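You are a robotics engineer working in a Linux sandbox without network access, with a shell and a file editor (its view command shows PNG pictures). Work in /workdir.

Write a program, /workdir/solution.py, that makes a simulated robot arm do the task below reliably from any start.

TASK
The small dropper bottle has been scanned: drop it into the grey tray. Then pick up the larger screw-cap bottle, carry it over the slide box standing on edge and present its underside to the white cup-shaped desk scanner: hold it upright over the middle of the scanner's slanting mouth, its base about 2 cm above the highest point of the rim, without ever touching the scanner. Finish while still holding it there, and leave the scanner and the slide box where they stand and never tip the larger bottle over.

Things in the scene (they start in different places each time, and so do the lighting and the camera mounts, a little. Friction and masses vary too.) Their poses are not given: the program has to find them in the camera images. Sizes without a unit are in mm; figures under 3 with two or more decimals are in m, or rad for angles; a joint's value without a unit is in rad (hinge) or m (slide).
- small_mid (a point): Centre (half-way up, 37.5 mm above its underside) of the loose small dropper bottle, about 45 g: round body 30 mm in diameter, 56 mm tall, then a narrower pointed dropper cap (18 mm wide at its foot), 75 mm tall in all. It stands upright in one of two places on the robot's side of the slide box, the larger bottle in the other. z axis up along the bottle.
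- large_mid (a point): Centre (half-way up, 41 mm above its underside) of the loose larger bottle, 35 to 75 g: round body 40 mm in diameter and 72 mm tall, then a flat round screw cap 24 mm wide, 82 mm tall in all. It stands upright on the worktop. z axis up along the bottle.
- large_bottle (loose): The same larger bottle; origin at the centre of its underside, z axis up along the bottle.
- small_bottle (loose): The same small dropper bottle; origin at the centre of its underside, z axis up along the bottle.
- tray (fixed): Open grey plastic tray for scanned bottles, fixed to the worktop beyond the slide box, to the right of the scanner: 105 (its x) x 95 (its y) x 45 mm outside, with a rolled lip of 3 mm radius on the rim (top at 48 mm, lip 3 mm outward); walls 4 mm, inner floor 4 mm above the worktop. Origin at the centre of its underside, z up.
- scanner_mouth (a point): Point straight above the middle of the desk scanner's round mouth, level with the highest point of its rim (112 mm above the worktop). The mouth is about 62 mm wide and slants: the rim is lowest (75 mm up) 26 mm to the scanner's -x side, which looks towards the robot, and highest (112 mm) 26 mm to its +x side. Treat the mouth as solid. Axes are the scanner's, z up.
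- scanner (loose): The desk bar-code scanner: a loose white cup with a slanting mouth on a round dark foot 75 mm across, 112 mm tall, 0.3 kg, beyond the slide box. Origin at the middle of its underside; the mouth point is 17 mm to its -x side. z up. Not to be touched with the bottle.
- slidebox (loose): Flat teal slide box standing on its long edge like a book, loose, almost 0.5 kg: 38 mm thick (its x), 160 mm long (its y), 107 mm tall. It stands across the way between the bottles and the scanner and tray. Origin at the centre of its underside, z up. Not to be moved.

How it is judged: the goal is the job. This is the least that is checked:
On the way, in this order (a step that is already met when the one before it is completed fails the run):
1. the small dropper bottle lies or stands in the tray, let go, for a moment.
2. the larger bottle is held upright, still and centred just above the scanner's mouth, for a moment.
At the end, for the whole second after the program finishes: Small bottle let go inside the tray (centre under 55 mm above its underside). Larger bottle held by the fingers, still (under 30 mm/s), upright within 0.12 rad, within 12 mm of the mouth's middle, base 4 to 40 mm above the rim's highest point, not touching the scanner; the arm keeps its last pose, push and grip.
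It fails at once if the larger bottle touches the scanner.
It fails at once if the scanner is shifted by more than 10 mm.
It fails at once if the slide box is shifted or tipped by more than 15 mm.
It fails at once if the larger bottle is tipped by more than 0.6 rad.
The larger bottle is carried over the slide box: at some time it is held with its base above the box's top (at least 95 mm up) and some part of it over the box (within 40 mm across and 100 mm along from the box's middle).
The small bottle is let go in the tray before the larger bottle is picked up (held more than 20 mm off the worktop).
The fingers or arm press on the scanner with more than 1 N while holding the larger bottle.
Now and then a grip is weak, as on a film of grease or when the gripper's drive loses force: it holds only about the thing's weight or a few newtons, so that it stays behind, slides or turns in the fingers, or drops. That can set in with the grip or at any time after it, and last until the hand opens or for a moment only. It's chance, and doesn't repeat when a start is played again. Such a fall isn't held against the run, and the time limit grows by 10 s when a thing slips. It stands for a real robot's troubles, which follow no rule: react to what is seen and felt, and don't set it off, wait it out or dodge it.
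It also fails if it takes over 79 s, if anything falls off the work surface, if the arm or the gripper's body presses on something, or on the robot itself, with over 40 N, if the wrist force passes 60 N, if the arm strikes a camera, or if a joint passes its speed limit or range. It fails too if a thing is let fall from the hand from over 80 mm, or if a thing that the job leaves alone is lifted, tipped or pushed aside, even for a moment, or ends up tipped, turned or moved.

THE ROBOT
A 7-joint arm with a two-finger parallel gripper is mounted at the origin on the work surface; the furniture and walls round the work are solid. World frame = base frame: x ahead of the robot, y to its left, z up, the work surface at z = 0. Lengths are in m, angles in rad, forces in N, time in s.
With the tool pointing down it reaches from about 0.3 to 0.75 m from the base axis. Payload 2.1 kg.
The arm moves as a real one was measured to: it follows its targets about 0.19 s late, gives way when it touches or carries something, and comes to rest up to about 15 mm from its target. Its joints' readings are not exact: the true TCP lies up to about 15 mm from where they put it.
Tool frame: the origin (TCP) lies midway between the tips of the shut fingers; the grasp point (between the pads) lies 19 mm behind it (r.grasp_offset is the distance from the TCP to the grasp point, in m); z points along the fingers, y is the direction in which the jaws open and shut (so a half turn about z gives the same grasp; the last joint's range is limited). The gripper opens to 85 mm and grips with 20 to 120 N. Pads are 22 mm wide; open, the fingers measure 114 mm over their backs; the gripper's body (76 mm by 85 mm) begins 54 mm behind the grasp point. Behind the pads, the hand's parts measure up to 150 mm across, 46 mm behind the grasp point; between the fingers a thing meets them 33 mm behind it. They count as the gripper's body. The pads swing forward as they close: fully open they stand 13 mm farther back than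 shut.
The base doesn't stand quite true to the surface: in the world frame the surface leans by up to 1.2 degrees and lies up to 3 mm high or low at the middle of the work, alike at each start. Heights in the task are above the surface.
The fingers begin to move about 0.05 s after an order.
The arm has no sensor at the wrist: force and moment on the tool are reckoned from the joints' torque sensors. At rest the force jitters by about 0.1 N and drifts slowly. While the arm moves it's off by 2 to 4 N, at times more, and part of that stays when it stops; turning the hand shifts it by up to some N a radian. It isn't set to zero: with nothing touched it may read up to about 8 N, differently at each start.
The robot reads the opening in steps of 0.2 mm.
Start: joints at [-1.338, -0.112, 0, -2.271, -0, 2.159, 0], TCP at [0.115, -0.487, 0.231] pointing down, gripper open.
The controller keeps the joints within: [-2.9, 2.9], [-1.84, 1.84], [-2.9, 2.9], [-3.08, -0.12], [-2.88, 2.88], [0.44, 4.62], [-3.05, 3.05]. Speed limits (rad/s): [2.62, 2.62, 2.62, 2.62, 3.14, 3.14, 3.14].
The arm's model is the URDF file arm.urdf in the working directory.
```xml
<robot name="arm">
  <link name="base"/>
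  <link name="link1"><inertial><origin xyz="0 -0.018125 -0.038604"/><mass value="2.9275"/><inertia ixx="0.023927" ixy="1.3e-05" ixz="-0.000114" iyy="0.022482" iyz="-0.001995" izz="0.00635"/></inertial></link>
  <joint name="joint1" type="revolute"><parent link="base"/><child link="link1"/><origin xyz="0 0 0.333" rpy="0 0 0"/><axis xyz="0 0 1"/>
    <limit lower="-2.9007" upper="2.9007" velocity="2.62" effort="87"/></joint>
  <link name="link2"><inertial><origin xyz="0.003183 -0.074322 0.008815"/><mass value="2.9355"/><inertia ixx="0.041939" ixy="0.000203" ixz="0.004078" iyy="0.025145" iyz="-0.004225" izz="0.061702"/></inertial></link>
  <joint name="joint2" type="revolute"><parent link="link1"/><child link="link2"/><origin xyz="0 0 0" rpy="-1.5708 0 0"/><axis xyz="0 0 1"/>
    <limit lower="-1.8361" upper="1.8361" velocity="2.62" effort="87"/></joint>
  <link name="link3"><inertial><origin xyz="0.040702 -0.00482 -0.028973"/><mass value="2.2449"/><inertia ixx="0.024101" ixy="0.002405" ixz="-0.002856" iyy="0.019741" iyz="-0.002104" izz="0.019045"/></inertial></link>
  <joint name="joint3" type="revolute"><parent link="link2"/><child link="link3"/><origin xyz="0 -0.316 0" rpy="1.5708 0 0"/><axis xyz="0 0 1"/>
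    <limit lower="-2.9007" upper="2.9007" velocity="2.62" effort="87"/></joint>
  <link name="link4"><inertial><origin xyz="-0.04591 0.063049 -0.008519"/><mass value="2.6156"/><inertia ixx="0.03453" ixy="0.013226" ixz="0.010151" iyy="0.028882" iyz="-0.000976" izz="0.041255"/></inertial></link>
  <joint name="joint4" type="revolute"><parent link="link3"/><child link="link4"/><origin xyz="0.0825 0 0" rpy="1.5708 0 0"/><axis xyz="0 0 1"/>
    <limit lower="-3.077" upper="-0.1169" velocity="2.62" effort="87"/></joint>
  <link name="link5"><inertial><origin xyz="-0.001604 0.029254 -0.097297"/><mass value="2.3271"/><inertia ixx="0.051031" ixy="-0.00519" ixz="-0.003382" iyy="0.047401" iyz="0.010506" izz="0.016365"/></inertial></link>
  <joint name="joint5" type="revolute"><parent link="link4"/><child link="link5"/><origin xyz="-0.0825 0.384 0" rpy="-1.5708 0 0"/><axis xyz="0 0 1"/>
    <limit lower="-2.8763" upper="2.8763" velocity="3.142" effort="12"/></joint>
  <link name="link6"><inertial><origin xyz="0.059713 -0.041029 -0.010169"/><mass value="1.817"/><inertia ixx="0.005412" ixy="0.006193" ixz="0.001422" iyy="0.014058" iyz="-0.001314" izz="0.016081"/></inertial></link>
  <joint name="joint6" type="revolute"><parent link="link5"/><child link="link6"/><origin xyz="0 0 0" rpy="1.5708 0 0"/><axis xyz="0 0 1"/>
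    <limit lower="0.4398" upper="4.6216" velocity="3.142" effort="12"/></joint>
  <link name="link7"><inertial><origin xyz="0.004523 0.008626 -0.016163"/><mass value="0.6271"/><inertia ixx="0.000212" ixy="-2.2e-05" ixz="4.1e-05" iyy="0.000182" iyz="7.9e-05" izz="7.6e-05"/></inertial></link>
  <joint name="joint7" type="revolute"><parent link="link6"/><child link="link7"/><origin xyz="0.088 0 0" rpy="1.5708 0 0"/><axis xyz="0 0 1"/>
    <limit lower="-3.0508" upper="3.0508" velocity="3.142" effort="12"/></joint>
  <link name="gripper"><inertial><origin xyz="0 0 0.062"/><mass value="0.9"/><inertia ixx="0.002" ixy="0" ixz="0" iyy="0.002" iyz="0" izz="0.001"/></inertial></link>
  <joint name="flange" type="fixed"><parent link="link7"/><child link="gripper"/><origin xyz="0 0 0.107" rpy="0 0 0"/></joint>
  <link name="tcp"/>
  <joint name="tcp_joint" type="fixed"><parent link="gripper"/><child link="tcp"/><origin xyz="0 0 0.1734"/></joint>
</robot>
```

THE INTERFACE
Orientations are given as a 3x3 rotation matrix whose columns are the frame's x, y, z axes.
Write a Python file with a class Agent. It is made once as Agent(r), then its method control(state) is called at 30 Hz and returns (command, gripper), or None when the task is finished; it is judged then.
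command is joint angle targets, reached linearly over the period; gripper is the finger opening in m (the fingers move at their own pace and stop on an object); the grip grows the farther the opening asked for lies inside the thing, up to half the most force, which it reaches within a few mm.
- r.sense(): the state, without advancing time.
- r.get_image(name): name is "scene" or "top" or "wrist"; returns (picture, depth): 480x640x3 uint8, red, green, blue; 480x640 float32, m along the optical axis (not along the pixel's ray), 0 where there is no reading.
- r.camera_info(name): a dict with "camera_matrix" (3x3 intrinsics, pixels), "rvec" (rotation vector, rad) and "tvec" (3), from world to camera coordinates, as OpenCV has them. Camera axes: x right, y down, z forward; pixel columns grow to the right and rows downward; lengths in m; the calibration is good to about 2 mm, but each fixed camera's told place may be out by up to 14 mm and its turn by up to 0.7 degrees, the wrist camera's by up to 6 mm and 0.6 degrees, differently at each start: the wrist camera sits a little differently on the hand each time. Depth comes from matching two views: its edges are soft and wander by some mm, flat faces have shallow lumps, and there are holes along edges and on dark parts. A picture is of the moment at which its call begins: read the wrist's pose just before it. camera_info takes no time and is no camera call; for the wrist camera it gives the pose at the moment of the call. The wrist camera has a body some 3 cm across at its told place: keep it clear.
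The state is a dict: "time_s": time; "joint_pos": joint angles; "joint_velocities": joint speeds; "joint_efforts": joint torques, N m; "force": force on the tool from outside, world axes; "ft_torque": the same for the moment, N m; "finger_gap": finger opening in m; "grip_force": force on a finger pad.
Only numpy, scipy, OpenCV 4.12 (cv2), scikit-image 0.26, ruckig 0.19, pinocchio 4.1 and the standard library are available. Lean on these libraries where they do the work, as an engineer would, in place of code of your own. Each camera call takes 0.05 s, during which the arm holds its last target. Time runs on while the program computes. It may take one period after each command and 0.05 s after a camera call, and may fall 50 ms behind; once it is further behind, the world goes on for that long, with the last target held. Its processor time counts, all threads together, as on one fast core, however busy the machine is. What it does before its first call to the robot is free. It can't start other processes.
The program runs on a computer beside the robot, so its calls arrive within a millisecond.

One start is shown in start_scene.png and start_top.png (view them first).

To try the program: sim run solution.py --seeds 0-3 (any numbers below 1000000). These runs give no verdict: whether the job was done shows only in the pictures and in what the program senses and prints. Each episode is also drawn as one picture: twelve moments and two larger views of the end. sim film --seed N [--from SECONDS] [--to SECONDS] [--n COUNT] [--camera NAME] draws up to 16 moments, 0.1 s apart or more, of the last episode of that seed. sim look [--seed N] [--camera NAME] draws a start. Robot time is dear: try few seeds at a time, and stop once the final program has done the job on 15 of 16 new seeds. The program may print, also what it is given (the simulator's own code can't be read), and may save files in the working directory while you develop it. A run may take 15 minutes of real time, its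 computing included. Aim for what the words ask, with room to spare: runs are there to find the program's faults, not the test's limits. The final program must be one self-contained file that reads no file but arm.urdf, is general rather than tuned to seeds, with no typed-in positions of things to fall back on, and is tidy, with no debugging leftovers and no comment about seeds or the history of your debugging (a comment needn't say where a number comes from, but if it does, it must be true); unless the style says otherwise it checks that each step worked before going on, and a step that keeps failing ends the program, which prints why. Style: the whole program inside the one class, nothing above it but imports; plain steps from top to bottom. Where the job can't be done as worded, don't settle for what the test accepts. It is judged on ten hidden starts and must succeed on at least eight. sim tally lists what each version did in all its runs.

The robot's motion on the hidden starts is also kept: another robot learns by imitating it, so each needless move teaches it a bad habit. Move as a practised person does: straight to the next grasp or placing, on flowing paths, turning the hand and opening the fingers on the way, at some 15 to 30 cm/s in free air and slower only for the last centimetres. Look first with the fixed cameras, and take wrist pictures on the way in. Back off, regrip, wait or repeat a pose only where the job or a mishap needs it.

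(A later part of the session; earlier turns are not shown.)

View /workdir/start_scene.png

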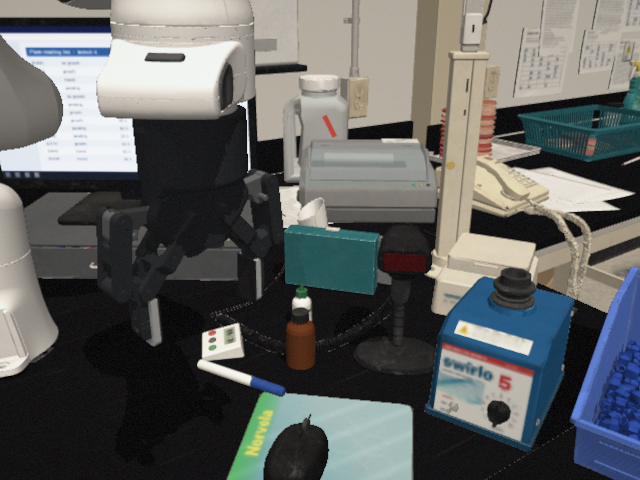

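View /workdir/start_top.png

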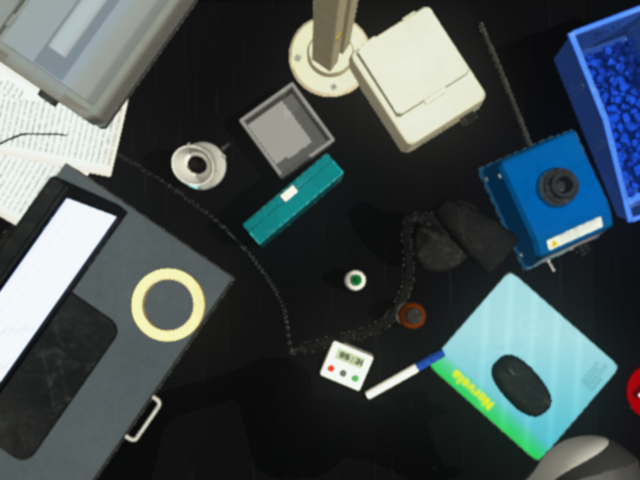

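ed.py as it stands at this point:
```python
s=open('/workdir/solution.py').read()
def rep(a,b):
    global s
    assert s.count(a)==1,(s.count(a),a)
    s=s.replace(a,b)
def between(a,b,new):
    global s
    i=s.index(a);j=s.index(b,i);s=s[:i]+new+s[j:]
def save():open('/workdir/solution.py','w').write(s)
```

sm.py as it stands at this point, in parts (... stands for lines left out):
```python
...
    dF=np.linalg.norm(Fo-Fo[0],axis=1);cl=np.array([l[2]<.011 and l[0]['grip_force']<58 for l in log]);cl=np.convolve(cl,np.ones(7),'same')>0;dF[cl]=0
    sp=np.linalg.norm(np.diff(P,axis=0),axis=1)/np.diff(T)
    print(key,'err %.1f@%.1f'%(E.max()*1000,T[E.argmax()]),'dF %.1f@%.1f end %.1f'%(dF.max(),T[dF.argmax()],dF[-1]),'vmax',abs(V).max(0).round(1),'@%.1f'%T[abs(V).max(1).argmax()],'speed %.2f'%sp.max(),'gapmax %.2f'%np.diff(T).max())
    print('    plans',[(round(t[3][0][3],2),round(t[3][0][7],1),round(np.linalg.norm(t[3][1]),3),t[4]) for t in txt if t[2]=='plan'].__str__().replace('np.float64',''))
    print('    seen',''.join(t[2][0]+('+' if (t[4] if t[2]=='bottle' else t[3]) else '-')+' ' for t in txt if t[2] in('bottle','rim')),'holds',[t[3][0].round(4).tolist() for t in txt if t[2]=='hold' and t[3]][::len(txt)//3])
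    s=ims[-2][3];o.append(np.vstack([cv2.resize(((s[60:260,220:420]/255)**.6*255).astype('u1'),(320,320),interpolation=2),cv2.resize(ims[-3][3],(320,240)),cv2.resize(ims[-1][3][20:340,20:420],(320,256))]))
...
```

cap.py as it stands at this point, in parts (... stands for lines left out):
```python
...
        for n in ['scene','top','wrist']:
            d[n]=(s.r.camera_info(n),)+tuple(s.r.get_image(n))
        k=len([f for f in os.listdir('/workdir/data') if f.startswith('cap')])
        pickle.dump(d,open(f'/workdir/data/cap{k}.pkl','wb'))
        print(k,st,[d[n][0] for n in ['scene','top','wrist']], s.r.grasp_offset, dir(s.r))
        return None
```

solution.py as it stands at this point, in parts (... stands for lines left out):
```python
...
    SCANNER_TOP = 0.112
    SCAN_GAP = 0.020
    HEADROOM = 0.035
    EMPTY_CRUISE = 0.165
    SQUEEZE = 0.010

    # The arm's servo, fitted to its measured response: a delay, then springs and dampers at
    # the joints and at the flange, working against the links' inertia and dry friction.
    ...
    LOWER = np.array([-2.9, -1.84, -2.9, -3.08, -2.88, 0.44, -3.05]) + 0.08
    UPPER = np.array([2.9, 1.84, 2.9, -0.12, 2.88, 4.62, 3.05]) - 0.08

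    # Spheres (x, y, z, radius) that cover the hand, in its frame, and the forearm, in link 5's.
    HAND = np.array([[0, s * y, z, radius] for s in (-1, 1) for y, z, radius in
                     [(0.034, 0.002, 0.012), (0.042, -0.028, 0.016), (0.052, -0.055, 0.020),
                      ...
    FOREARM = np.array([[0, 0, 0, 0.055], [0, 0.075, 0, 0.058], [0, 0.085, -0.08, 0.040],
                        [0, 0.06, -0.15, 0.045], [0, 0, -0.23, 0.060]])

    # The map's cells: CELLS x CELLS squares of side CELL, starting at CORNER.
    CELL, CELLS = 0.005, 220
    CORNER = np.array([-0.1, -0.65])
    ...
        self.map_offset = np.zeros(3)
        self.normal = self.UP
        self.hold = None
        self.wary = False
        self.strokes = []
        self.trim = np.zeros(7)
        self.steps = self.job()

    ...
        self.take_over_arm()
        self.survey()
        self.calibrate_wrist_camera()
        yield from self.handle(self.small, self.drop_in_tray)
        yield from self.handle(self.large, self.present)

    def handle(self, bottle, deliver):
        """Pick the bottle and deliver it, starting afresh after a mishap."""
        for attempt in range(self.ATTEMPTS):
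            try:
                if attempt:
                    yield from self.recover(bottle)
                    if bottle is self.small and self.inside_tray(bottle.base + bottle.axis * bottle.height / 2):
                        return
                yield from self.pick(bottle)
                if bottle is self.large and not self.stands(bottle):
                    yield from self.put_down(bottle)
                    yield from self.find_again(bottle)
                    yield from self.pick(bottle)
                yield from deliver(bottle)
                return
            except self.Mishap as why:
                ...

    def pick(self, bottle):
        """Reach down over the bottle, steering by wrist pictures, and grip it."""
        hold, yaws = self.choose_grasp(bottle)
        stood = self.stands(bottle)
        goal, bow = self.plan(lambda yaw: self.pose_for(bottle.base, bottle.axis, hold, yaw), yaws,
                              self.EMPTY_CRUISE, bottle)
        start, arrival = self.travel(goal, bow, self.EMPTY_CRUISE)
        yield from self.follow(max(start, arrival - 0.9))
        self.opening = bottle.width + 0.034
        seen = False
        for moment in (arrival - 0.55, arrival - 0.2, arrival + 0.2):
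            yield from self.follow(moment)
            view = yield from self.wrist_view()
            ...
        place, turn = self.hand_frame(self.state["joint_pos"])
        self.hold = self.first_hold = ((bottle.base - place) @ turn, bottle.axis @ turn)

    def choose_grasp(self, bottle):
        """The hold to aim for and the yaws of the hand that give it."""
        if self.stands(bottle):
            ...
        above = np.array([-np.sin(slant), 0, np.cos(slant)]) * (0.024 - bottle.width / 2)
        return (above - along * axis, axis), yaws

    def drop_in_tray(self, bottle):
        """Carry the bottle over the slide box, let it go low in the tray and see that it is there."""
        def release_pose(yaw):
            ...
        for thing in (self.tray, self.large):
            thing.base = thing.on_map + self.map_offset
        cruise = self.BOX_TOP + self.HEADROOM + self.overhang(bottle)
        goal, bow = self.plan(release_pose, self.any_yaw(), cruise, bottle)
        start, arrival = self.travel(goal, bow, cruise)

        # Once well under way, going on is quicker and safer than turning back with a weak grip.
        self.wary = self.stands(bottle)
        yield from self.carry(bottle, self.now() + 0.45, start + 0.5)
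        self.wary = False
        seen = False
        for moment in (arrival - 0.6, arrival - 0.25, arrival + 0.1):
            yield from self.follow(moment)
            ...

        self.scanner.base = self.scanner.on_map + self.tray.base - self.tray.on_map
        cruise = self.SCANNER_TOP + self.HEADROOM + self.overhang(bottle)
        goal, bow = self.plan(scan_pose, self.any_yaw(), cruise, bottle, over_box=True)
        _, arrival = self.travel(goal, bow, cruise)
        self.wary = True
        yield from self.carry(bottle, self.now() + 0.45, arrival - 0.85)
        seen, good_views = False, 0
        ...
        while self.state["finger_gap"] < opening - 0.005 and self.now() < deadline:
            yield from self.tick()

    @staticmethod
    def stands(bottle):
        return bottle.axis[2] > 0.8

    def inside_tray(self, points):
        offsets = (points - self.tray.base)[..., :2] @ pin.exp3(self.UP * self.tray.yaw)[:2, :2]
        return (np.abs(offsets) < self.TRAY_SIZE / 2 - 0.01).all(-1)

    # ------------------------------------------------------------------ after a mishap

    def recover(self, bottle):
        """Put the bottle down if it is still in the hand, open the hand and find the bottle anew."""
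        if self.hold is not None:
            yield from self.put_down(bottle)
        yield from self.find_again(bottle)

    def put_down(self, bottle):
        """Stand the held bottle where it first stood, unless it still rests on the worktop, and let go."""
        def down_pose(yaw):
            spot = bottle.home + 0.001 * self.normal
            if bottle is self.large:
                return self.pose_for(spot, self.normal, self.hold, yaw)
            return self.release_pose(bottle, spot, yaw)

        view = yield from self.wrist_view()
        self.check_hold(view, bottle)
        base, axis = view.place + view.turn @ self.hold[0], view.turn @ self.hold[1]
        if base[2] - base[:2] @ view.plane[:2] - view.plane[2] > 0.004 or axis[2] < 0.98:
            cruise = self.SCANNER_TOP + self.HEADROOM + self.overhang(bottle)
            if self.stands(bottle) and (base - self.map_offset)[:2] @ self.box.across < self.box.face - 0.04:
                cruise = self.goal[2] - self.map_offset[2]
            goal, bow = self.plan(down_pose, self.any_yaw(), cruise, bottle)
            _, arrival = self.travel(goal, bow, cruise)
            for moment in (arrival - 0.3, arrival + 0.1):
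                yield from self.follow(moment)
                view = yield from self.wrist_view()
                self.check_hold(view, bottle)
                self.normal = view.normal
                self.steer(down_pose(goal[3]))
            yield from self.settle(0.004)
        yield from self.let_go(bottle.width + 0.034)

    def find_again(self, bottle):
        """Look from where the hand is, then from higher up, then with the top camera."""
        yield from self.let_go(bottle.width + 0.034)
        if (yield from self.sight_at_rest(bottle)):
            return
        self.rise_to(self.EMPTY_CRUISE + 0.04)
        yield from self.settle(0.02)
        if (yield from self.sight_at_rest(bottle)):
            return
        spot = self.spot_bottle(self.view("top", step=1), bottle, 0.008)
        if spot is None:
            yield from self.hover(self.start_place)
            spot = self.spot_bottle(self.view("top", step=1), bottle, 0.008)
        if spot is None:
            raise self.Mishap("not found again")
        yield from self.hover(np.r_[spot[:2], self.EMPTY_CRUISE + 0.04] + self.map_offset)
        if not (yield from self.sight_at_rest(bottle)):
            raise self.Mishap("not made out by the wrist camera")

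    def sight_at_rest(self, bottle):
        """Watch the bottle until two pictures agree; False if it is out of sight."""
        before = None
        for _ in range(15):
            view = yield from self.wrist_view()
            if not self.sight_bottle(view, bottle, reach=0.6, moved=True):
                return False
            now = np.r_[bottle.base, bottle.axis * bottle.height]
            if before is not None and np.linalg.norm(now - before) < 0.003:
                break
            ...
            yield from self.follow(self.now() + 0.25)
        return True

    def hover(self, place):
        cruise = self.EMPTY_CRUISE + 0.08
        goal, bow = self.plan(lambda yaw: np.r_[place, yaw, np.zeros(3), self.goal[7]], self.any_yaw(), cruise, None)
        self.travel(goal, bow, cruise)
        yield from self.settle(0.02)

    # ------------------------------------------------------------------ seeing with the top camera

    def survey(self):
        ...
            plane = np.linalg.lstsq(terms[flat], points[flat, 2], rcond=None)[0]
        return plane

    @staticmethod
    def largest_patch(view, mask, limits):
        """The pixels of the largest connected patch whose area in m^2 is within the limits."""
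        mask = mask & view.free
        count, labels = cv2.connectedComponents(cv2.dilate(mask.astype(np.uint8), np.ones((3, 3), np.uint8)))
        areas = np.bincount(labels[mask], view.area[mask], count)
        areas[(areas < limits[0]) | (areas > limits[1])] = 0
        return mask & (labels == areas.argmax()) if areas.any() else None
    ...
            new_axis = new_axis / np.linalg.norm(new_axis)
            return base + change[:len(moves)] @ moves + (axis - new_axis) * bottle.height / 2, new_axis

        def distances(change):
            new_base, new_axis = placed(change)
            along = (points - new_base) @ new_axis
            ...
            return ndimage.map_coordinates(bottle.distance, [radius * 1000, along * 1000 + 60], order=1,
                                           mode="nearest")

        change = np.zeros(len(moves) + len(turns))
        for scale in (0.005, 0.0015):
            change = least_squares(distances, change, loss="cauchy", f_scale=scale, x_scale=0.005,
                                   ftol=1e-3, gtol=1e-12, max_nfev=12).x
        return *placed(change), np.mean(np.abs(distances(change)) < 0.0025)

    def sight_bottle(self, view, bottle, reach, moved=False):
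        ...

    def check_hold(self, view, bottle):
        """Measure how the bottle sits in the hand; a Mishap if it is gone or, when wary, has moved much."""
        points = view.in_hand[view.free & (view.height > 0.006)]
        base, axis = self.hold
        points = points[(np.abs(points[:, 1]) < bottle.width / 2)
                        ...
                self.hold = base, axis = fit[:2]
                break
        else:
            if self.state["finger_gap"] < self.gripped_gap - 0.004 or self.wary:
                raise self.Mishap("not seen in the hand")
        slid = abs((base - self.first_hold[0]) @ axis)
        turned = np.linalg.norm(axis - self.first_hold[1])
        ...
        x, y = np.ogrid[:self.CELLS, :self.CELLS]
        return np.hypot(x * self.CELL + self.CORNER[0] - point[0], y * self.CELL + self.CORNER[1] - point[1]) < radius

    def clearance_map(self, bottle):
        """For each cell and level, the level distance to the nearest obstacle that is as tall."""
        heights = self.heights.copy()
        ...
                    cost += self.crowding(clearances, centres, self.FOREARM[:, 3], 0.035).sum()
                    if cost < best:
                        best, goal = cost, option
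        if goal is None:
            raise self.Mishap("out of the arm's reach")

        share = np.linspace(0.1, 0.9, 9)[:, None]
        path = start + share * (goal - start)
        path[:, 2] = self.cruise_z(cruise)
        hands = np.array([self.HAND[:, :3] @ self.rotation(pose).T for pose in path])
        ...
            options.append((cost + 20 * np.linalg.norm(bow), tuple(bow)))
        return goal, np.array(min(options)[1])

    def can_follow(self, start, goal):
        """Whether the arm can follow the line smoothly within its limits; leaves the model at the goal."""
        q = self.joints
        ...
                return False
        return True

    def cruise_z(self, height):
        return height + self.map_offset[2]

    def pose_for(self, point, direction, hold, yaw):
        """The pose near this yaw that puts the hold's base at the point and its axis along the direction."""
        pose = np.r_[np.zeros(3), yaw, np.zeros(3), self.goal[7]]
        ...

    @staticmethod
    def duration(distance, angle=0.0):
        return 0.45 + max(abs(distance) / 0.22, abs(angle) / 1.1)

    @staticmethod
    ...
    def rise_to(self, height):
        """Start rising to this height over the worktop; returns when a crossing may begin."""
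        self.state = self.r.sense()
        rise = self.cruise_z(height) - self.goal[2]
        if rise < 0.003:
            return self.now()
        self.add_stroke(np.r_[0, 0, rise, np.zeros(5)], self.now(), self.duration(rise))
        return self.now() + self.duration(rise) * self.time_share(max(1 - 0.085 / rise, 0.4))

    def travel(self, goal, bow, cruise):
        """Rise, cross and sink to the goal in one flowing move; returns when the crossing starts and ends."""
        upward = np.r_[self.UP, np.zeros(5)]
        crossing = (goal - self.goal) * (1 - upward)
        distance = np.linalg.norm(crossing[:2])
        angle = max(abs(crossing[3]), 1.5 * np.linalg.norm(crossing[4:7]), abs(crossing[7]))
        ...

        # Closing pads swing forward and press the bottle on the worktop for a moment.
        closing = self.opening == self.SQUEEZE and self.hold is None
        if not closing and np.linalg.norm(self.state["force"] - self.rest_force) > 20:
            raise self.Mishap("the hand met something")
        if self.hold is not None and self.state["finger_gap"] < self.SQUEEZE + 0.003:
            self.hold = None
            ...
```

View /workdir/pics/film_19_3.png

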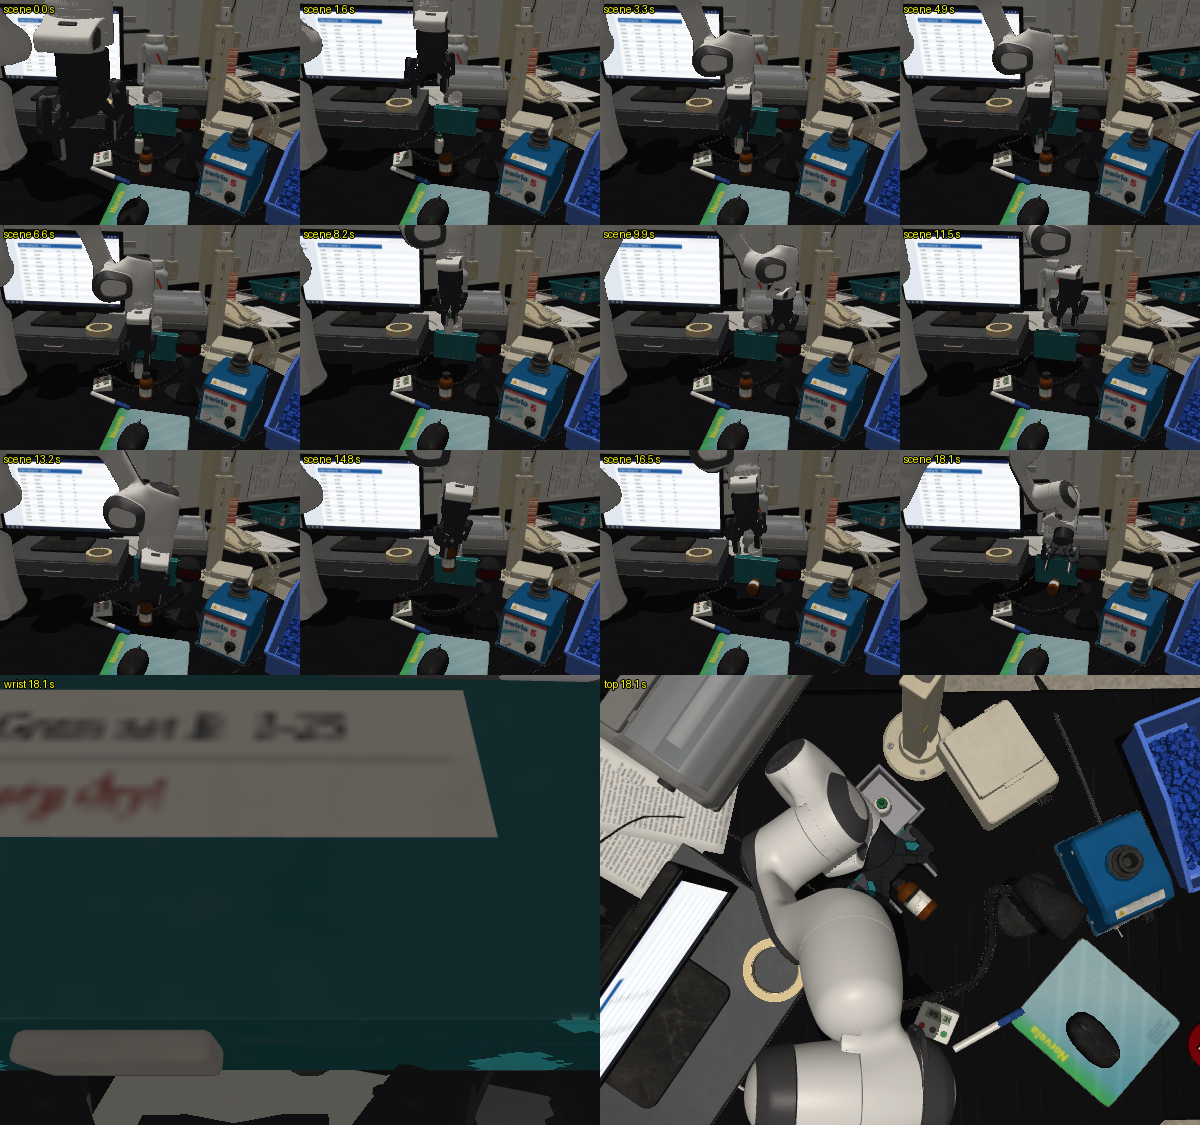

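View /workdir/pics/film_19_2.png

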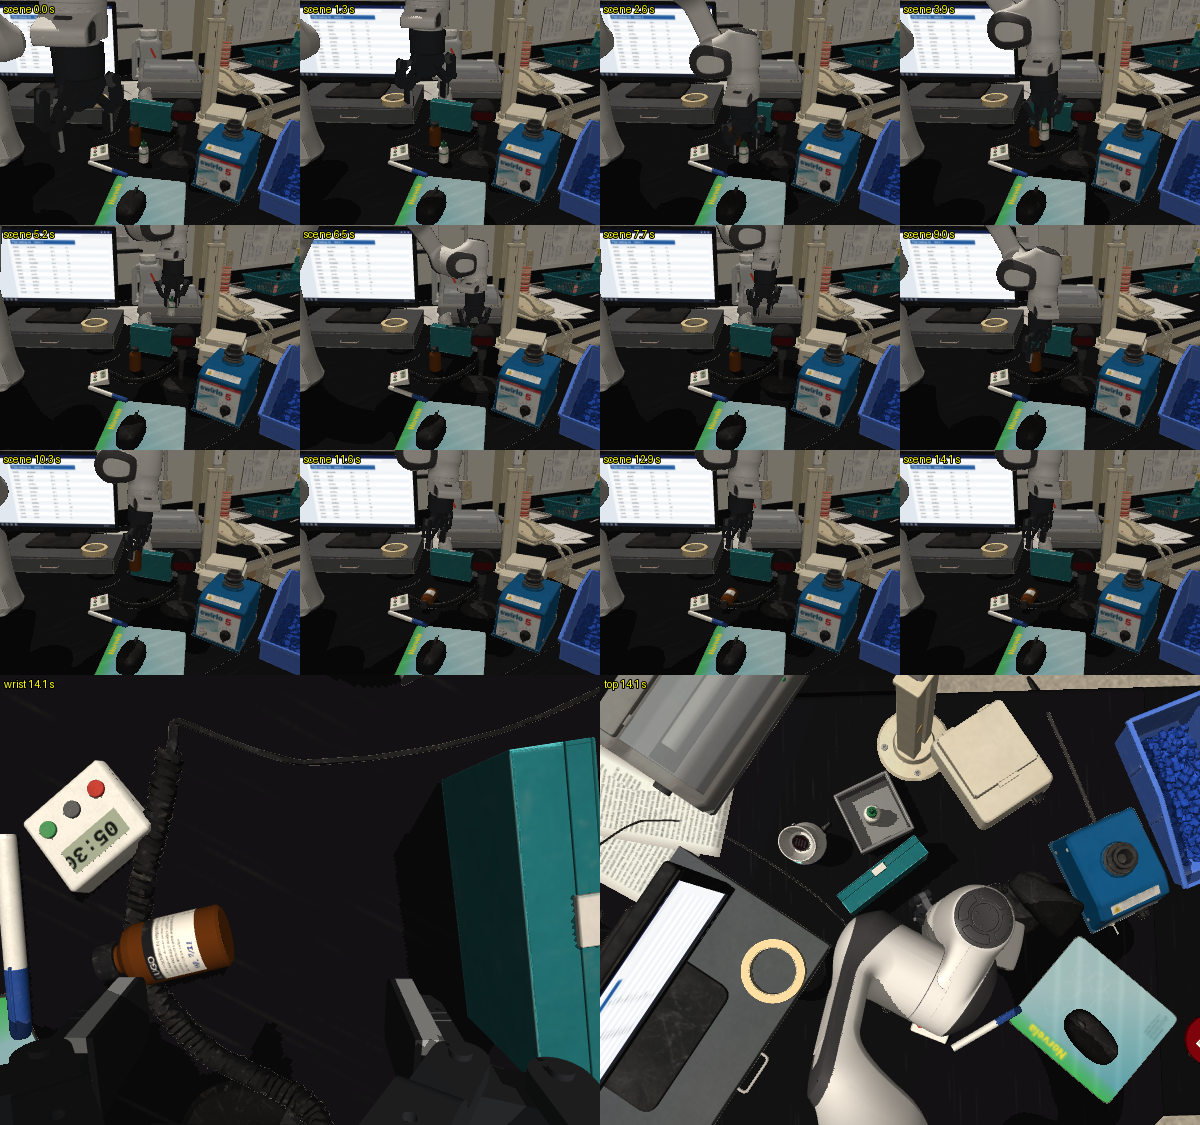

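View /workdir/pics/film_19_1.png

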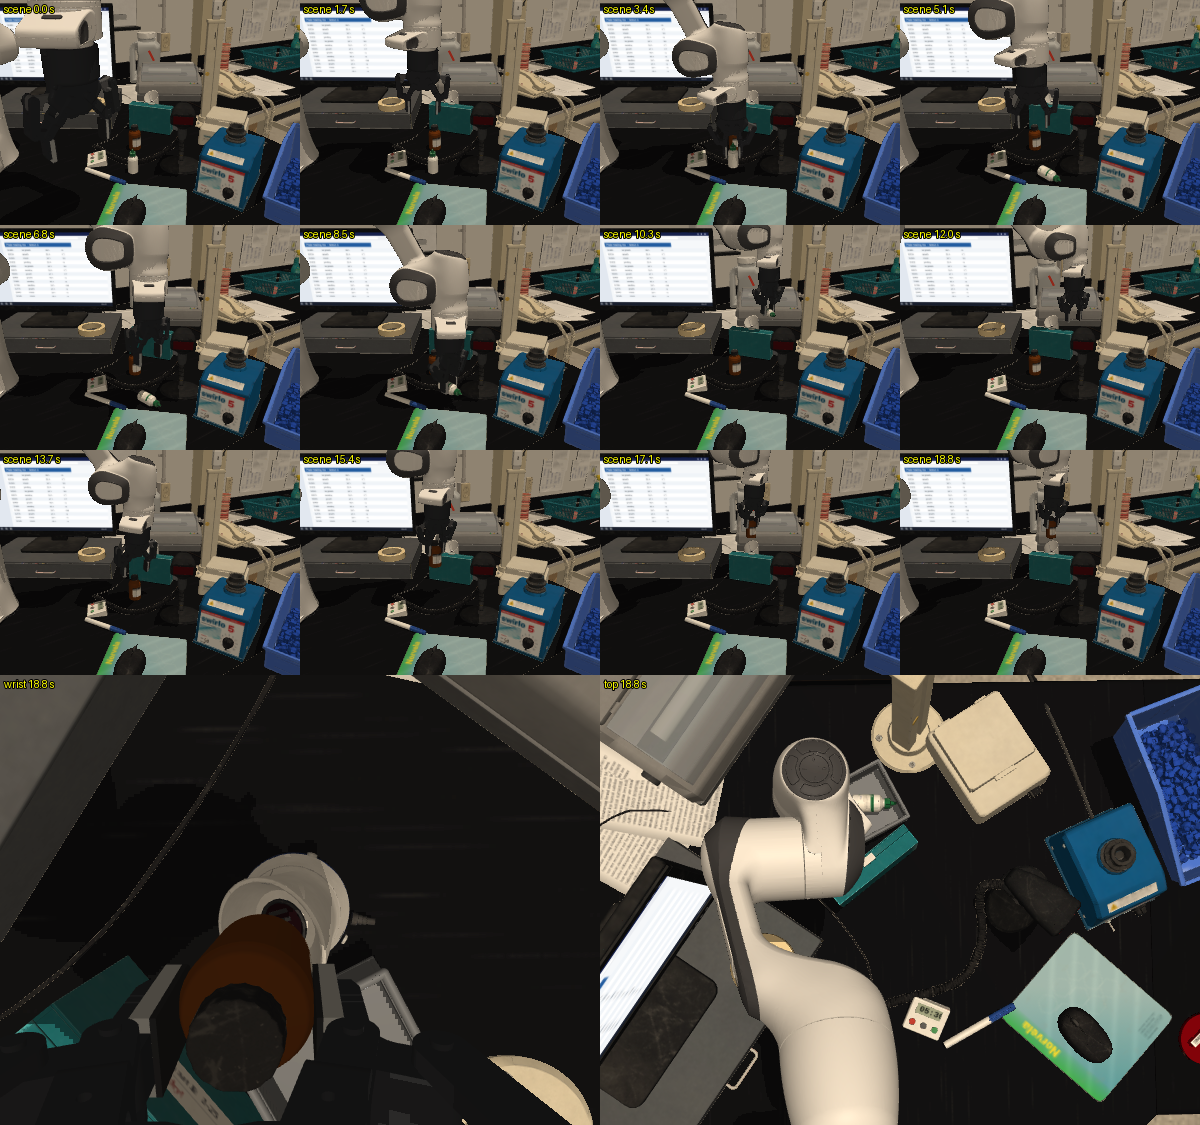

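```bash
cd /workdir; cat > e6.py <<'E'
from ed import rep,between,save
between("    # Spheres (x, y, z, radius)","    # The map's cells",'''    # Spheres (x, y, z, radius) that cover the hand (pads first), in its frame, and the forearm, in link 5's.
    HAND = np.array([[0, side * y, z, radius] for y, z, radius in
                     [(0.034, 0.002, 0.012), (0.042, -0.028, 0.016), (0.052, -0.055, 0.020), (0.044, -0.080, 0.022)]
                     for side in (-1, 1)]
                    + [[0, 0, -0.095, 0.044], [0, 0, -0.135, 0.044], [-0.065, -0.011, -0.125, 0.025],
                       [0.035, 0.035, -0.190, 0.042], [0, 0, -0.200, 0.050], [0, 0, -0.270, 0.055]])
    HAND_ROOM = np.r_[0.012, 0.012, np.full(12, 0.028)]
    FOREARM = np.array([[0, 0, 0, 0.055], [0, 0.075, 0, 0.058], [0, 0.085, -0.08, 0.040],
                        [0, 0.06, -0.15, 0.045], [0, 0, -0.23, 0.060]])

''')
rep("    EMPTY_CRUISE = 0.165\n","    EMPTY_CRUISE = 0.165\n    HIGH_CRUISE = 0.25\n")
rep("""                yield from self.pick(bottle)
                if bottle is self.large and not self.stands(bottle):
                    yield from self.put_down(bottle)
                    yield from self.find_again(bottle)
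                    yield from self.pick(bottle)
                yield from deliver(bottle)
""","""                yield from self.pick(bottle)
                yield from deliver(bottle)
""")
rep("""        hold, yaws = self.choose_grasp(bottle)
        stood = self.stands(bottle)
        goal, bow = self.plan(lambda yaw: self.pose_for(bottle.base, bottle.axis, hold, yaw), yaws,
                              self.EMPTY_CRUISE, bottle)
        start, arrival = self.travel(goal, bow, self.EMPTY_CRUISE)
""","""        stood = self.stands(bottle)
        cruise = self.EMPTY_CRUISE if stood else self.HIGH_CRUISE
        for hold, yaws in self.grasps(bottle):
            goal = self.best_pose([self.pose_for(bottle.base, bottle.axis, hold, yaw) for yaw in yaws])
            if goal is not None:
                break
        start, arrival = self.travel(goal, cruise)
""")
between("    def choose_grasp(","    def drop_in_tray(",'''    def grasps(self, bottle):
        """The holds to aim for, best first, each with the yaws of the hand that give it."""
        if self.stands(bottle):
            axis = -np.array([np.sin(bottle.lean), 0, np.cos(bottle.lean)])
            yield (-bottle.grasp * axis, axis), self.any_yaw()
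            return
        # A fallen bottle is gripped across; the larger one at a slant if possible, to be stood up.
        nearer = 1 if bottle.axis @ self.rotation(self.goal)[:, 0] > 0 else -1
        slanted = [(1, 0.8), (1, 0.6), (-1, 0.8), (-1, 0.6)] if bottle is self.large else []
        for side, slant in slanted + [(nearer, 0.0), (-nearer, 0.0)]:
            yaw = np.arctan2(side * bottle.axis[1], side * bottle.axis[0])
            yield self.hold_across(bottle, side, slant), yaw + 2 * np.pi * np.arange(-1, 2)

    @staticmethod
    def hold_across(bottle, side, slant):
        axis = np.array([side * np.cos(slant), 0, -np.sin(slant)])
        down = np.array([side * np.sin(slant), 0, np.cos(slant)])
        along = bottle.height * (0.6 if slant else 0.4)
        return down * (0.024 - bottle.width / 2) - along * axis, axis

''')
rep("""        goal, bow = self.plan(release_pose, self.any_yaw(), cruise, bottle)
        start, arrival = self.travel(goal, bow, cruise)
""","""        goal = self.best_pose([release_pose(yaw) for yaw in self.any_yaw()])
        start, arrival = self.travel(goal, cruise)
""")
rep("""        goal, bow = self.plan(scan_pose, self.any_yaw(), cruise, bottle, over_box=True)
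        _, arrival = self.travel(goal, bow, cruise)
""","""        goal = self.best_pose([scan_pose(yaw) for yaw in self.any_yaw()])
        _, arrival = self.travel(goal, cruise, over_box=True)
""")
rep('''        """Pick the bottle and deliver it, starting afresh after a mishap."""
''','''        """Pick the bottle and deliver it, starting afresh after a mishap."""
        self.map_clearances(standing_by)
''')
rep("def handle(self, bottle, deliver):","def handle(self, bottle, deliver, standing_by=None):")
rep("self.handle(self.small, self.drop_in_tray)","self.handle(self.small, self.drop_in_tray, standing_by=self.large)")
between("    def recover(","    def find_again(",'''    def recover(self, bottle):
        """Put down a bottle that is still in the hand and find it anew; stand the larger one up if it lies."""
        if self.hold is not None:
            yield from self.put_down(bottle)
        yield from self.find_again(bottle)
        for _ in range(3):
            if bottle is self.small or self.stands(bottle):
                return
            yield from self.pick(bottle)
            yield from self.put_down(bottle)
            yield from self.find_again(bottle)
        if not self.stands(bottle):
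            raise self.Mishap("could not be stood up")

    def put_down(self, bottle):
        """Set the held bottle where it first stood, unless it still rests on the worktop, and let go."""
        def down_pose(yaw):
            spot = bottle.home + 0.001 * self.normal
            if bottle is self.large and not crosswise:
                return self.pose_for(spot, self.normal, self.hold, yaw)
            return self.release_pose(bottle, spot, yaw, 0.022)

        view = yield from self.wrist_view()
        self.check_hold(view, bottle)
        base, axis = view.place + view.turn @ self.hold[0], view.turn @ self.hold[1]
        crosswise = self.hold[1][2] > -0.4
        if base[2] - base[:2] @ view.plane[:2] - view.plane[2] > 0.004 or axis[2] < 0.98:
            cruise = self.SCANNER_TOP + self.HEADROOM + self.overhang(bottle)
            if not self.stands(bottle):
                cruise = self.HIGH_CRUISE
            elif (base - self.map_offset)[:2] @ self.box.across < self.box.face - 0.04:
                cruise = self.goal[2] - self.map_offset[2]
            yaws = self.any_yaw()
            if bottle is self.large and crosswise:
                yaws = self.yaws_to_lay(bottle)
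            goal = self.best_pose([down_pose(yaw) for yaw in yaws])
            _, arrival = self.travel(goal, cruise)
            for moment in (arrival - 0.3, arrival + 0.1):
                yield from self.follow(moment)
                view = yield from self.wrist_view()
                self.check_hold(view, bottle)
                self.normal, bottle.home[2] = view.normal, bottle.home[:2] @ view.plane[:2] + view.plane[2]
                self.steer(down_pose(goal[3]))
            yield from self.settle(0.004)
        yield from self.let_go(bottle.width + 0.034)

    def yaws_to_lay(self, bottle):
        """The yaw at which to lay the bottle so that it can next be gripped at a slant."""
        side, poses = np.sign(self.hold[1][0]), []
        for yaw in self.goal[3] + np.radians(np.arange(-240, 241, 20)):
            axis = side * np.array([np.cos(yaw), np.sin(yaw), 0])
            base = bottle.home + self.UP * bottle.width / 2 - axis * bottle.height / 2
            poses.append(self.pose_for(base, axis, self.hold_across(bottle, side, 0.8), yaw))
        slanted = self.best_pose(poses)
        if slanted is None:
            raise self.Mishap("no room to stand it up")
        return [slanted[3]]

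''')
rep("self.rise_to(self.EMPTY_CRUISE + 0.04)","self.rise_to(self.HIGH_CRUISE)")
rep("np.r_[spot[:2], self.EMPTY_CRUISE + 0.04]","np.r_[spot[:2], self.HIGH_CRUISE]")
between("    def hover(","    # ------------------------------------------------------------------ seeing with the top",'''    def hover(self, place):
        goal = self.best_pose([np.r_[place, yaw, np.zeros(4)] for yaw in self.any_yaw()])
        self.travel(goal, self.HIGH_CRUISE)
        yield from self.settle(0.02)

''')
between("        points = view.in_hand[view.free & (view.height > 0.006)]","        else:\n            if self.state[\"finger_gap\"] < self.gripped",'''        points = view.in_hand[view.free & (view.height > 0.006) & (np.abs(view.in_hand[..., 1]) < bottle.width / 2)]
        base, axis = self.hold
        for slide, swing in ((0, 0), (0.015, 0), (0, 0.5), (0, -0.5)):
            turn = pin.exp3(np.array([0.0, swing, 0.0]))
            try_base, try_axis = turn @ (base - slide * axis), turn @ axis
            near = points[self.distances(points, bottle, try_base, try_axis) < 0.014]
            if len(near) < 300:
                continue
            fit = self.fit_bottle(near, bottle, try_base, try_axis, np.eye(3), np.cross(try_axis, [0, 1, 0]))
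            self.share = fit[2]
            if fit[2] > 0.65:
                self.hold = base, axis = fit[:2]
                break
''')
rep('''    @staticmethod
    def fit_bottle(points,''','''    @staticmethod
    def distances(points, bottle, base, axis):
        along = (points - base) @ axis
        radius = np.linalg.norm(points - base - along[:, None] * axis, axis=1)
        return ndimage.map_coordinates(bottle.distance, [radius * 1000, along * 1000 + 60], order=1, mode="nearest")

    def fit_bottle(self, points,''')
between("        def distances(change):","        change = np.zeros",'''        def misfit(change):
            return self.distances(points, bottle, *placed(change))

''')
rep("least_squares(distances,","least_squares(misfit,");rep("np.abs(distances(change))","np.abs(misfit(change))")
between("    def clearance_map(","    def can_follow(",'''    def map_clearances(self, standing_by):
        """For each cell and level, the level distance to the nearest obstacle that is as tall."""
        heights = self.heights.copy()
        if standing_by:
            heights[self.cells_near(standing_by.on_map, standing_by.width / 2)] = standing_by.height
        cells = [cv2.distanceTransform((heights < level - 0.007).astype(np.uint8), cv2.DIST_L2, 5)
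                 for level in self.LEVELS]
        self.clearances = np.dstack(cells).clip(0, self.CELLS) * np.float32(self.CELL)

    def gaps(self, centres, radii):
        """The distance of each sphere from the nearest obstacle."""
        centres = centres - self.map_offset
        above = np.maximum(centres[..., 2:] - self.LEVELS, 0).astype(np.float32)
        return np.sqrt((self.clearances[self.cell_of(centres)] ** 2 + above ** 2).min(-1)) - radii

    @staticmethod
    def crowding(gaps, wanted):
        return ((np.maximum(wanted - gaps, 0) / 0.01) ** 2).sum(-1)

    def any_yaw(self):
        return self.goal[3] + np.radians(np.arange(-135, 136, 15))

    def best_pose(self, poses):
        """The pose, with its swivel, that leaves room and needs least turning; None if none is clear."""
        poses = np.array(poses)
        hands = poses[:, None, :3] + [self.HAND[:, :3] @ self.rotation(pose).T for pose in poses]
        gaps = np.min([self.gaps(hands + above * self.UP, self.HAND[:, 3]) for above in (0, 0.04, 0.08)], axis=0)
        costs = self.crowding(gaps, self.HAND_ROOM) + np.abs(poses[:, 3] - self.goal[3])
        costs[gaps[:, 2:].min(-1) < 0.006] = np.inf
        least, best = np.inf, None
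        for index in costs.argsort():
            for swivel in sorted(np.linspace(-1.2, 1.2, 7), key=abs):
                cost, pose = costs[index] + abs(swivel), np.r_[poses[index, :7], swivel]
                if cost < least and self.can_follow(self.goal, pose):
                    link = self.data.oMi[5]
                    gap = self.gaps(self.FOREARM[:, :3] @ link.rotation.T + link.translation, self.FOREARM[:, 3])
                    cost += self.crowding(gap, 0.035)
                    if cost < least and gap.min() > 0:
                        least, best = cost, pose
        return best

    def best_bow(self, goal, cruise, over_box):
        """How far to bend the crossing sideways to pass tall things with room, and the box near its middle."""
        share = np.linspace(0.1, 0.9, 9)[:, None]
        path = self.goal + share * (goal - self.goal)
        path[:, 2] = cruise + self.map_offset[2]
        hands = np.array([self.HAND[:, :3] @ self.rotation(pose).T for pose in path])

        def cost(bow):
            line = path[:, :3] + 4 * share * (1 - share) * bow
            from_box = np.linalg.norm(line[:, :2] - self.map_offset[:2] - self.box.middle, axis=1).min()
            return (self.crowding(self.gaps(line[:, None] + hands, self.HAND[:, 3]), 0.04).max()
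                    + over_box * (max(from_box - 0.045, 0) / 0.01) ** 2 + 20 * np.linalg.norm(bow))

        return min(np.outer(np.linspace(-0.2, 0.2, 9), np.cross(self.UP, goal[:3] - self.goal[:3])), key=cost)

''')
between("    def cruise_z(","    def pose_for(","")
rep("rise = self.cruise_z(height) - self.goal[2]","rise = height + self.map_offset[2] - self.goal[2]")
rep("def travel(self, goal, bow, cruise):","def travel(self, goal, cruise, over_box=False):")
rep("""        upward = np.r_[self.UP, np.zeros(5)]
""","""        if goal is None:
            raise self.Mishap("the arm cannot get there without touching something")
        bow = self.best_bow(goal, cruise, over_box)
        upward = np.r_[self.UP, np.zeros(5)]
""")
rep("abs(angle) / 1.1","abs(angle) / 0.9")
rep("""        if not closing and np.linalg.norm(self.state["force"] - self.rest_force) > 20:
            raise""","""        pressed = np.linalg.norm(self.state["force"] - self.rest_force) > 18
        if pressed and not closing and self.now() > self.backed_off + 0.7:
            self.goal, self.strokes, self.backed_off = self.target(self.now() - 0.35), [], self.now()
            raise""")
rep("        self.wary = False\n        self.strokes","        self.wary = False\n        self.backed_off = -1.0\n        self.strokes")
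save()
E
python e6.py
python - <<'E'
s=open('wrap.py').read()
i=s.index("    def plan(")
s=s[:i]+'''    def best_pose(s,*a,**k):
        t=_t.process_time();o=Base.best_pose(s,*a,**k);s.p('plan',(o,0),round(_t.process_time()-t,3));return o
'''
open('wrap.py','w').write(s)
s=open('sm.py').read().replace("if t[2]=='plan'","if t[2]=='plan' and t[3][0] is not None");open('sm.py','w').write(s)
E
cat > off4.py <<'E'
from off import *
for k in range(6):
  d=pickle.load(open(f'data/cap{k}.pkl','rb'));a=Agent(R(d));a.state=d['st'];a.take_over_arm();a.survey();o=[]
  def go(g):
    q=a.joints
    for u in np.linspace(0,1,12):q=a.solve(a.goal+u*(g-a.goal),q)[0]
    a.joints=q;a.goal=g
  for sb,pt,h,t in((a.large,a.small.base,.047,0),(a.large,a.tray.base+[0,0,.018],.049,0),(None,a.large.base,.057,.15),(None,a.scanner.base+[0,0,.132],.058,.15)):
    a.map_clearances(sb);ax=-np.array([np.sin(t),0,np.cos(t)]);g=a.best_pose([a.pose_for(pt,a.UP,(-h*ax,ax),y) for y in a.any_yaw()]);go(g)
    G=a.gaps(g[:3]+a.HAND[:,:3]@a.rotation(g).T,a.HAND[:,3])*1000;L=a.data.oMi[5];Fg=a.gaps(a.FOREARM[:,:3]@L.rotation.T+L.translation,a.FOREARM[:,3]).min()*1000
    o.append('yaw %.2f sw %.1f pad %d hand %d arm %d |'%(g[3],g[7],G[:2].min(),G[2:].min(),Fg))
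  print(k,*o)
  if k>1:continue
  b=a.large;b.home=b.on_map.copy();go(np.array([.4,-.2,.25,-1.6,0,-.1,0,0]));g0,q0=a.goal,a.joints
  for P in((.39,-.19),(.35,-.29),(.44,-.16)):
   for az in range(0,360,45):
    a.goal,a.joints=g0,q0;b.axis=np.array([np.cos(np.radians(az)),np.sin(np.radians(az)),0]);b.base=np.r_[P,.02]-b.axis*.04;s='';t=time.process_time()
    for step in range(2):
      for hold,yaws in a.grasps(b):
        g=a.best_pose([a.pose_for(b.base,b.axis,hold,y) for y in yaws])
        if g is not None:break
      if g is None:s+=' NOPICK';break
      go(g);a.hold=hold;s+=' pick(%.1f,%.1f yaw %.1f sw %.1f)'%(hold[1][0],hold[1][2],g[3],g[7])
      if hold[1][2]<-.4:
        g=a.best_pose([a.pose_for(b.home,a.UP,hold,y) for y in a.any_yaw()]);s+=' NOSTAND' if g is None else ' stand(yaw %.1f sw %.1f)'%(g[3],g[7])
        if g is not None:
          go(g);ax=-np.array([.15,0,.989]);g=a.best_pose([a.pose_for(b.home,a.UP,(-.057*ax,ax),y) for y in a.any_yaw()]);s+=' regrip %s'%(g is not None and round(g[3],1))
          if g is not None:
            go(g);g=a.best_pose([a.pose_for(a.scanner.base+[0,0,.132],a.UP,(-.057*ax,ax),y) for y in a.any_yaw()]);s+=' scan %s'%(g is not None and round(g[3],1))
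        break
      try:y=a.yaws_to_lay(b)[0]
      except Exception:s+=' NOLAY';break
      g=a.best_pose([a.release_pose(b,b.home,y,.022)])
      if g is None:s+=' NOLAY2';break
      go(g);b.axis=a.rotation(g)@hold[1];b.base=g[:3]+a.rotation(g)@hold[0];s+=' lay %.1f'%y
    print('  ',P,az,s,'%.2f'%(time.process_time()-t))
E
OMP_NUM_THREADS=1 python off4.py
```

```text
0 yaw -1.34 sw 0.0 pad 17 hand 35 arm 147 | yaw -1.86 sw 0.0 pad 21 hand 29 arm 85 | yaw -1.86 sw 0.0 pad 28 hand 53 arm 184 | yaw -1.86 sw 1.2 pad 71 hand 80 arm 48 |
   (0.39, -0.19) 0  pick(0.7,-0.7 yaw 0.0 sw 0.0) stand(yaw -0.5 sw 0.0) regrip -0.3 scan -0.3 0.02
   (0.39, -0.19) 45  pick(0.8,-0.6 yaw 0.8 sw 0.0) stand(yaw 0.8 sw 0.0) regrip 0.8 scan 0.0 0.04
   (0.39, -0.19) 90  pick(0.7,-0.7 yaw 1.6 sw 0.0) stand(yaw 1.0 sw 0.0) regrip 1.0 scan 0.0 0.04
   (0.39, -0.19) 135  pick(-0.8,-0.6 yaw -0.8 sw 0.0) NOSTAND 0.03
   (0.39, -0.19) 180  pick(0.7,-0.7 yaw -3.1 sw 0.0) stand(yaw -1.3 sw -1.2) regrip -1.3 scan -1.3 0.03
   (0.39, -0.19) 225  pick(0.7,-0.7 yaw -2.4 sw 0.0) stand(yaw -1.3 sw 0.0) regrip -1.3 scan -1.3 0.02
   (0.39, -0.19) 270  pick(1.0,-0.0 yaw -1.6 sw 0.0) lay -1.9 pick(0.7,-0.7 yaw -1.9 sw 0.0) stand(yaw -1.4 sw 0.0) regrip -1.4 scan -1.4 0.03
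   (0.39, -0.19) 315  pick(1.0,-0.0 yaw -0.8 sw 0.0) lay 1.7 pick(0.7,-0.7 yaw 1.7 sw 0.0) stand(yaw 0.9 sw 0.0) regrip 0.9 scan 0.1 0.05
   (0.35, -0.29) 0  pick(-1.0,-0.0 yaw -3.1 sw 0.0) lay -1.0 pick(0.7,-0.7 yaw 2.1 sw 0.0) stand(yaw 0.5 sw 0.4) regrip 0.5 scan -0.0 0.05
   (0.35, -0.29) 45  pick(0.7,-0.7 yaw 0.8 sw 0.0) stand(yaw 0.8 sw 0.0) regrip 0.8 scan 0.0 0.04
   (0.35, -0.29) 90  pick(0.7,-0.7 yaw 1.6 sw 0.0) stand(yaw 0.8 sw 0.0) regrip 0.8 scan 0.0 0.04
   (0.35, -0.29) 135  pick(-1.0,-0.0 yaw -0.8 sw 0.0) lay -1.1 pick(0.7,-0.7 yaw 2.0 sw 0.0) stand(yaw 0.4 sw 0.0) regrip 0.4 scan -0.1 0.07
   (0.35, -0.29) 180  pick(0.7,-0.7 yaw -3.1 sw 0.0) stand(yaw -1.0 sw 0.0) regrip -1.0 scan -1.0 0.02
   (0.35, -0.29) 225  pick(0.7,-0.7 yaw -2.4 sw 0.0) stand(yaw -1.3 sw 0.0) regrip -1.3 scan -1.3 0.02
   (0.35, -0.29) 270  pick(1.0,-0.0 yaw -1.6 sw 0.0) lay -1.9 pick(0.7,-0.7 yaw -1.9 sw 0.0) stand(yaw -1.4 sw 0.0) regrip -1.4 scan -1.4 0.03
   (0.35, -0.29) 315  pick(1.0,-0.0 yaw -0.8 sw 0.0) lay 1.7 pick(0.7,-0.7 yaw 1.7 sw 0.0) stand(yaw 0.9 sw 0.0) regrip 0.9 scan 0.1 0.04
   (0.44, -0.16) 0  pick(-1.0,-0.0 yaw -3.1 sw 0.0) lay -1.0 pick(0.7,-0.7 yaw 2.1 sw 0.0) stand(yaw 0.5 sw 0.4) regrip 0.5 scan -0.0 0.05
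   (0.44, -0.16) 45  pick(-1.0,-0.0 yaw -2.4 sw 0.0) lay -1.0 pick(0.7,-0.7 yaw 2.2 sw 0.0) stand(yaw 0.6 sw 0.8) regrip 0.6 scan 0.1 0.05
   (0.44, -0.16) 90  pick(-1.0,-0.0 yaw -1.6 sw 0.0) lay -1.2 pick(0.7,-0.7 yaw 1.9 sw 0.0) stand(yaw 0.6 sw 0.0) regrip 0.6 scan 0.1 0.05
   (0.44, -0.16) 135  pick(-0.7,-0.7 yaw -0.8 sw 0.0) stand(yaw -2.1 sw 1.2) regrip -1.8 scan -1.8 0.04
   (0.44, -0.16) 180  pick(0.7,-0.7 yaw -3.1 sw 0.0) stand(yaw -1.6 sw -1.2) regrip -1.6 scan -1.6 0.03
   (0.44, -0.16) 225  pick(0.7,-0.7 yaw -2.4 sw 0.0) stand(yaw -1.3 sw 0.0) regrip -1.3 scan -1.3 0.02
   (0.44, -0.16) 270  pick(1.0,-0.0 yaw -1.6 sw 0.0) lay -1.9 pick(0.7,-0.7 yaw -1.9 sw 0.0) stand(yaw -1.4 sw 0.0) regrip -1.4 scan -1.4 0.03
   (0.44, -0.16) 315  pick(1.0,-0.0 yaw -0.8 sw 0.0) lay 1.7 pick(0.7,-0.7 yaw 1.7 sw 0.0) stand(yaw 0.9 sw 0.0) regrip 0.9 scan 0.1 0.05
1 yaw -1.34 sw 0.0 pad 34 hand 51 arm 173 | yaw -1.86 sw 0.0 pad 25 hand 25 arm 93 | yaw -1.34 sw 0.0 pad 28 hand 19 arm 131 | yaw -1.34 sw 0.8 pad 71 hand 92 arm 33 |
   (0.39, -0.19) 0  pick(0.7,-0.7 yaw 0.0 sw 0.0) stand(yaw -0.8 sw 0.0) regrip -1.0 scan -1.0 0.02
   (0.39, -0.19) 45  pick(0.8,-0.6 yaw 0.8 sw 0.0) stand(yaw 0.8 sw 0.0) regrip 1.6 scan 0.3 0.05
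   (0.39, -0.19) 90  pick(0.7,-0.7 yaw 1.6 sw 0.0) stand(yaw 0.5 sw 0.0) regrip 1.6 scan 0.3 0.05
   (0.39, -0.19) 135  pick(-0.8,-0.6 yaw -0.8 sw 0.0) stand(yaw 0.8 sw -1.2) regrip 1.6 scan 2.1 0.05
   (0.39, -0.19) 180  pick(0.7,-0.7 yaw -3.1 sw 0.0) stand(yaw -1.6 sw -1.2) regrip -1.3 scan -1.3 0.02
   (0.39, -0.19) 225  pick(0.7,-0.7 yaw -2.4 sw 0.0) stand(yaw -1.8 sw 0.0) regrip -2.9 scan -2.6 0.02
   (0.39, -0.19) 270  pick(1.0,-0.0 yaw -1.6 sw 0.0) lay -2.3 pick(0.7,-0.7 yaw -2.3 sw 0.0) stand(yaw -2.0 sw 0.0) regrip -2.8 scan -2.5 0.03
   (0.39, -0.19) 315  pick(1.0,-0.0 yaw -0.8 sw 0.0) NOLAY2 0.01
   (0.35, -0.29) 0  pick(-1.0,-0.0 yaw -3.1 sw 0.0) lay -1.4 pick(0.7,-0.7 yaw 1.7 sw 0.0) stand(yaw 0.7 sw 0.4) regrip 1.5 scan 0.2 0.06
   (0.35, -0.29) 45  pick(0.7,-0.7 yaw 0.8 sw 0.0) stand(yaw 0.5 sw 0.0) regrip 1.6 scan 0.3 0.05
   (0.35, -0.29) 90  pick(0.7,-0.7 yaw 1.6 sw 0.0) stand(yaw 0.5 sw 0.0) regrip 1.6 scan 0.3 0.05
   (0.35, -0.29) 135  pick(-1.0,-0.0 yaw -0.8 sw 0.0) lay -1.1 pick(0.7,-0.7 yaw 2.0 sw 0.4) stand(yaw 0.7 sw 0.8) regrip 1.5 scan 0.2 0.08
   (0.35, -0.29) 180  pick(0.7,-0.7 yaw -3.1 sw 0.0) stand(yaw -1.6 sw 0.0) regrip -1.3 scan -1.3 0.02
   (0.35, -0.29) 225  pick(1.0,-0.0 yaw -2.4 sw 0.0) lay -2.4 pick(0.7,-0.7 yaw -2.4 sw 0.0) stand(yaw -1.8 sw 0.0) regrip -2.9 scan -2.6 0.03
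   (0.35, -0.29) 270  pick(1.0,-0.0 yaw -1.6 sw 0.0) lay -2.3 pick(0.7,-0.7 yaw -2.3 sw 0.0) stand(yaw -2.0 sw 0.0) regrip -2.8 scan -2.5 0.04
   (0.35, -0.29) 315  pick(1.0,-0.0 yaw -0.8 sw 0.0) NOLAY2 0.01
   (0.44, -0.16) 0  pick(-1.0,-0.0 yaw -3.1 sw 0.0) lay -1.4 pick(0.7,-0.7 yaw 1.7 sw 0.0) stand(yaw 0.7 sw 0.4) regrip 1.5 scan 0.2 0.06
   (0.44, -0.16) 45  pick(-1.0,-0.0 yaw -2.4 sw 0.0) lay -1.3 pick(0.7,-0.7 yaw 1.8 sw 0.0) stand(yaw 0.0 sw 0.0) regrip 1.6 scan 0.3 0.06
   (0.44, -0.16) 90  pick(-1.0,-0.0 yaw -1.6 sw 0.0) lay -1.2 pick(0.7,-0.7 yaw 1.9 sw 0.4) stand(yaw 0.6 sw 0.8) regrip 1.4 scan 0.1 0.06
   (0.44, -0.16) 135  NOPICK 0.00
   (0.44, -0.16) 180  pick(0.7,-0.7 yaw -3.1 sw 0.0) NOSTAND 0.01
   (0.44, -0.16) 225  pick(0.7,-0.7 yaw -2.4 sw 0.0) stand(yaw -1.8 sw 0.0) regrip -2.9 scan -2.6 0.02
   (0.44, -0.16) 270  pick(1.0,-0.0 yaw -1.6 sw 0.0) lay -2.3 pick(0.7,-0.7 yaw -2.3 sw 0.0) stand(yaw -2.0 sw 0.0) regrip -2.8 scan -2.5 0.04
   (0.44, -0.16) 315  pick(-0.7,-0.7 yaw -3.9 sw -1.2) stand(yaw -3.9 sw -1.2) regrip -2.9 scan -2.6 0.03
2 yaw -1.34 sw 0.0 pad 17 hand 33 arm 147 | yaw -1.86 sw 0.0 pad 24 hand 31 arm 85 | yaw -1.86 sw 0.0 pad 33 hand 54 arm 166 | yaw -1.86 sw 1.2 pad 71 hand 76 arm 41 |
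3 yaw -1.34 sw 0.0 pad 18 hand 43 arm 172 | yaw -1.86 sw 0.0 pad 20 hand 27 arm 86 | yaw -1.86 sw 0.0 pad 35 hand 59 arm 188 | yaw -1.86 sw 0.0 pad 71 hand 96 arm 32 |
4 yaw -1.34 sw 0.0 pad 21 hand 44 arm 177 | yaw -1.60 sw 0.0 pad 17 hand 26 arm 87 | yaw -1.34 sw 0.0 pad 28 hand 22 arm 133 | yaw -1.34 sw 0.8 pad 71 hand 65 arm 32 |
5 yaw -1.34 sw 0.0 pad 17 hand 43 arm 160 | yaw -1.86 sw 0.0 pad 20 hand 25 arm 97 | yaw -1.86 sw 0.0 pad 37 hand 56 arm 174 | yaw -1.86 sw 1.2 pad 71 hand 74 arm 29 |
```

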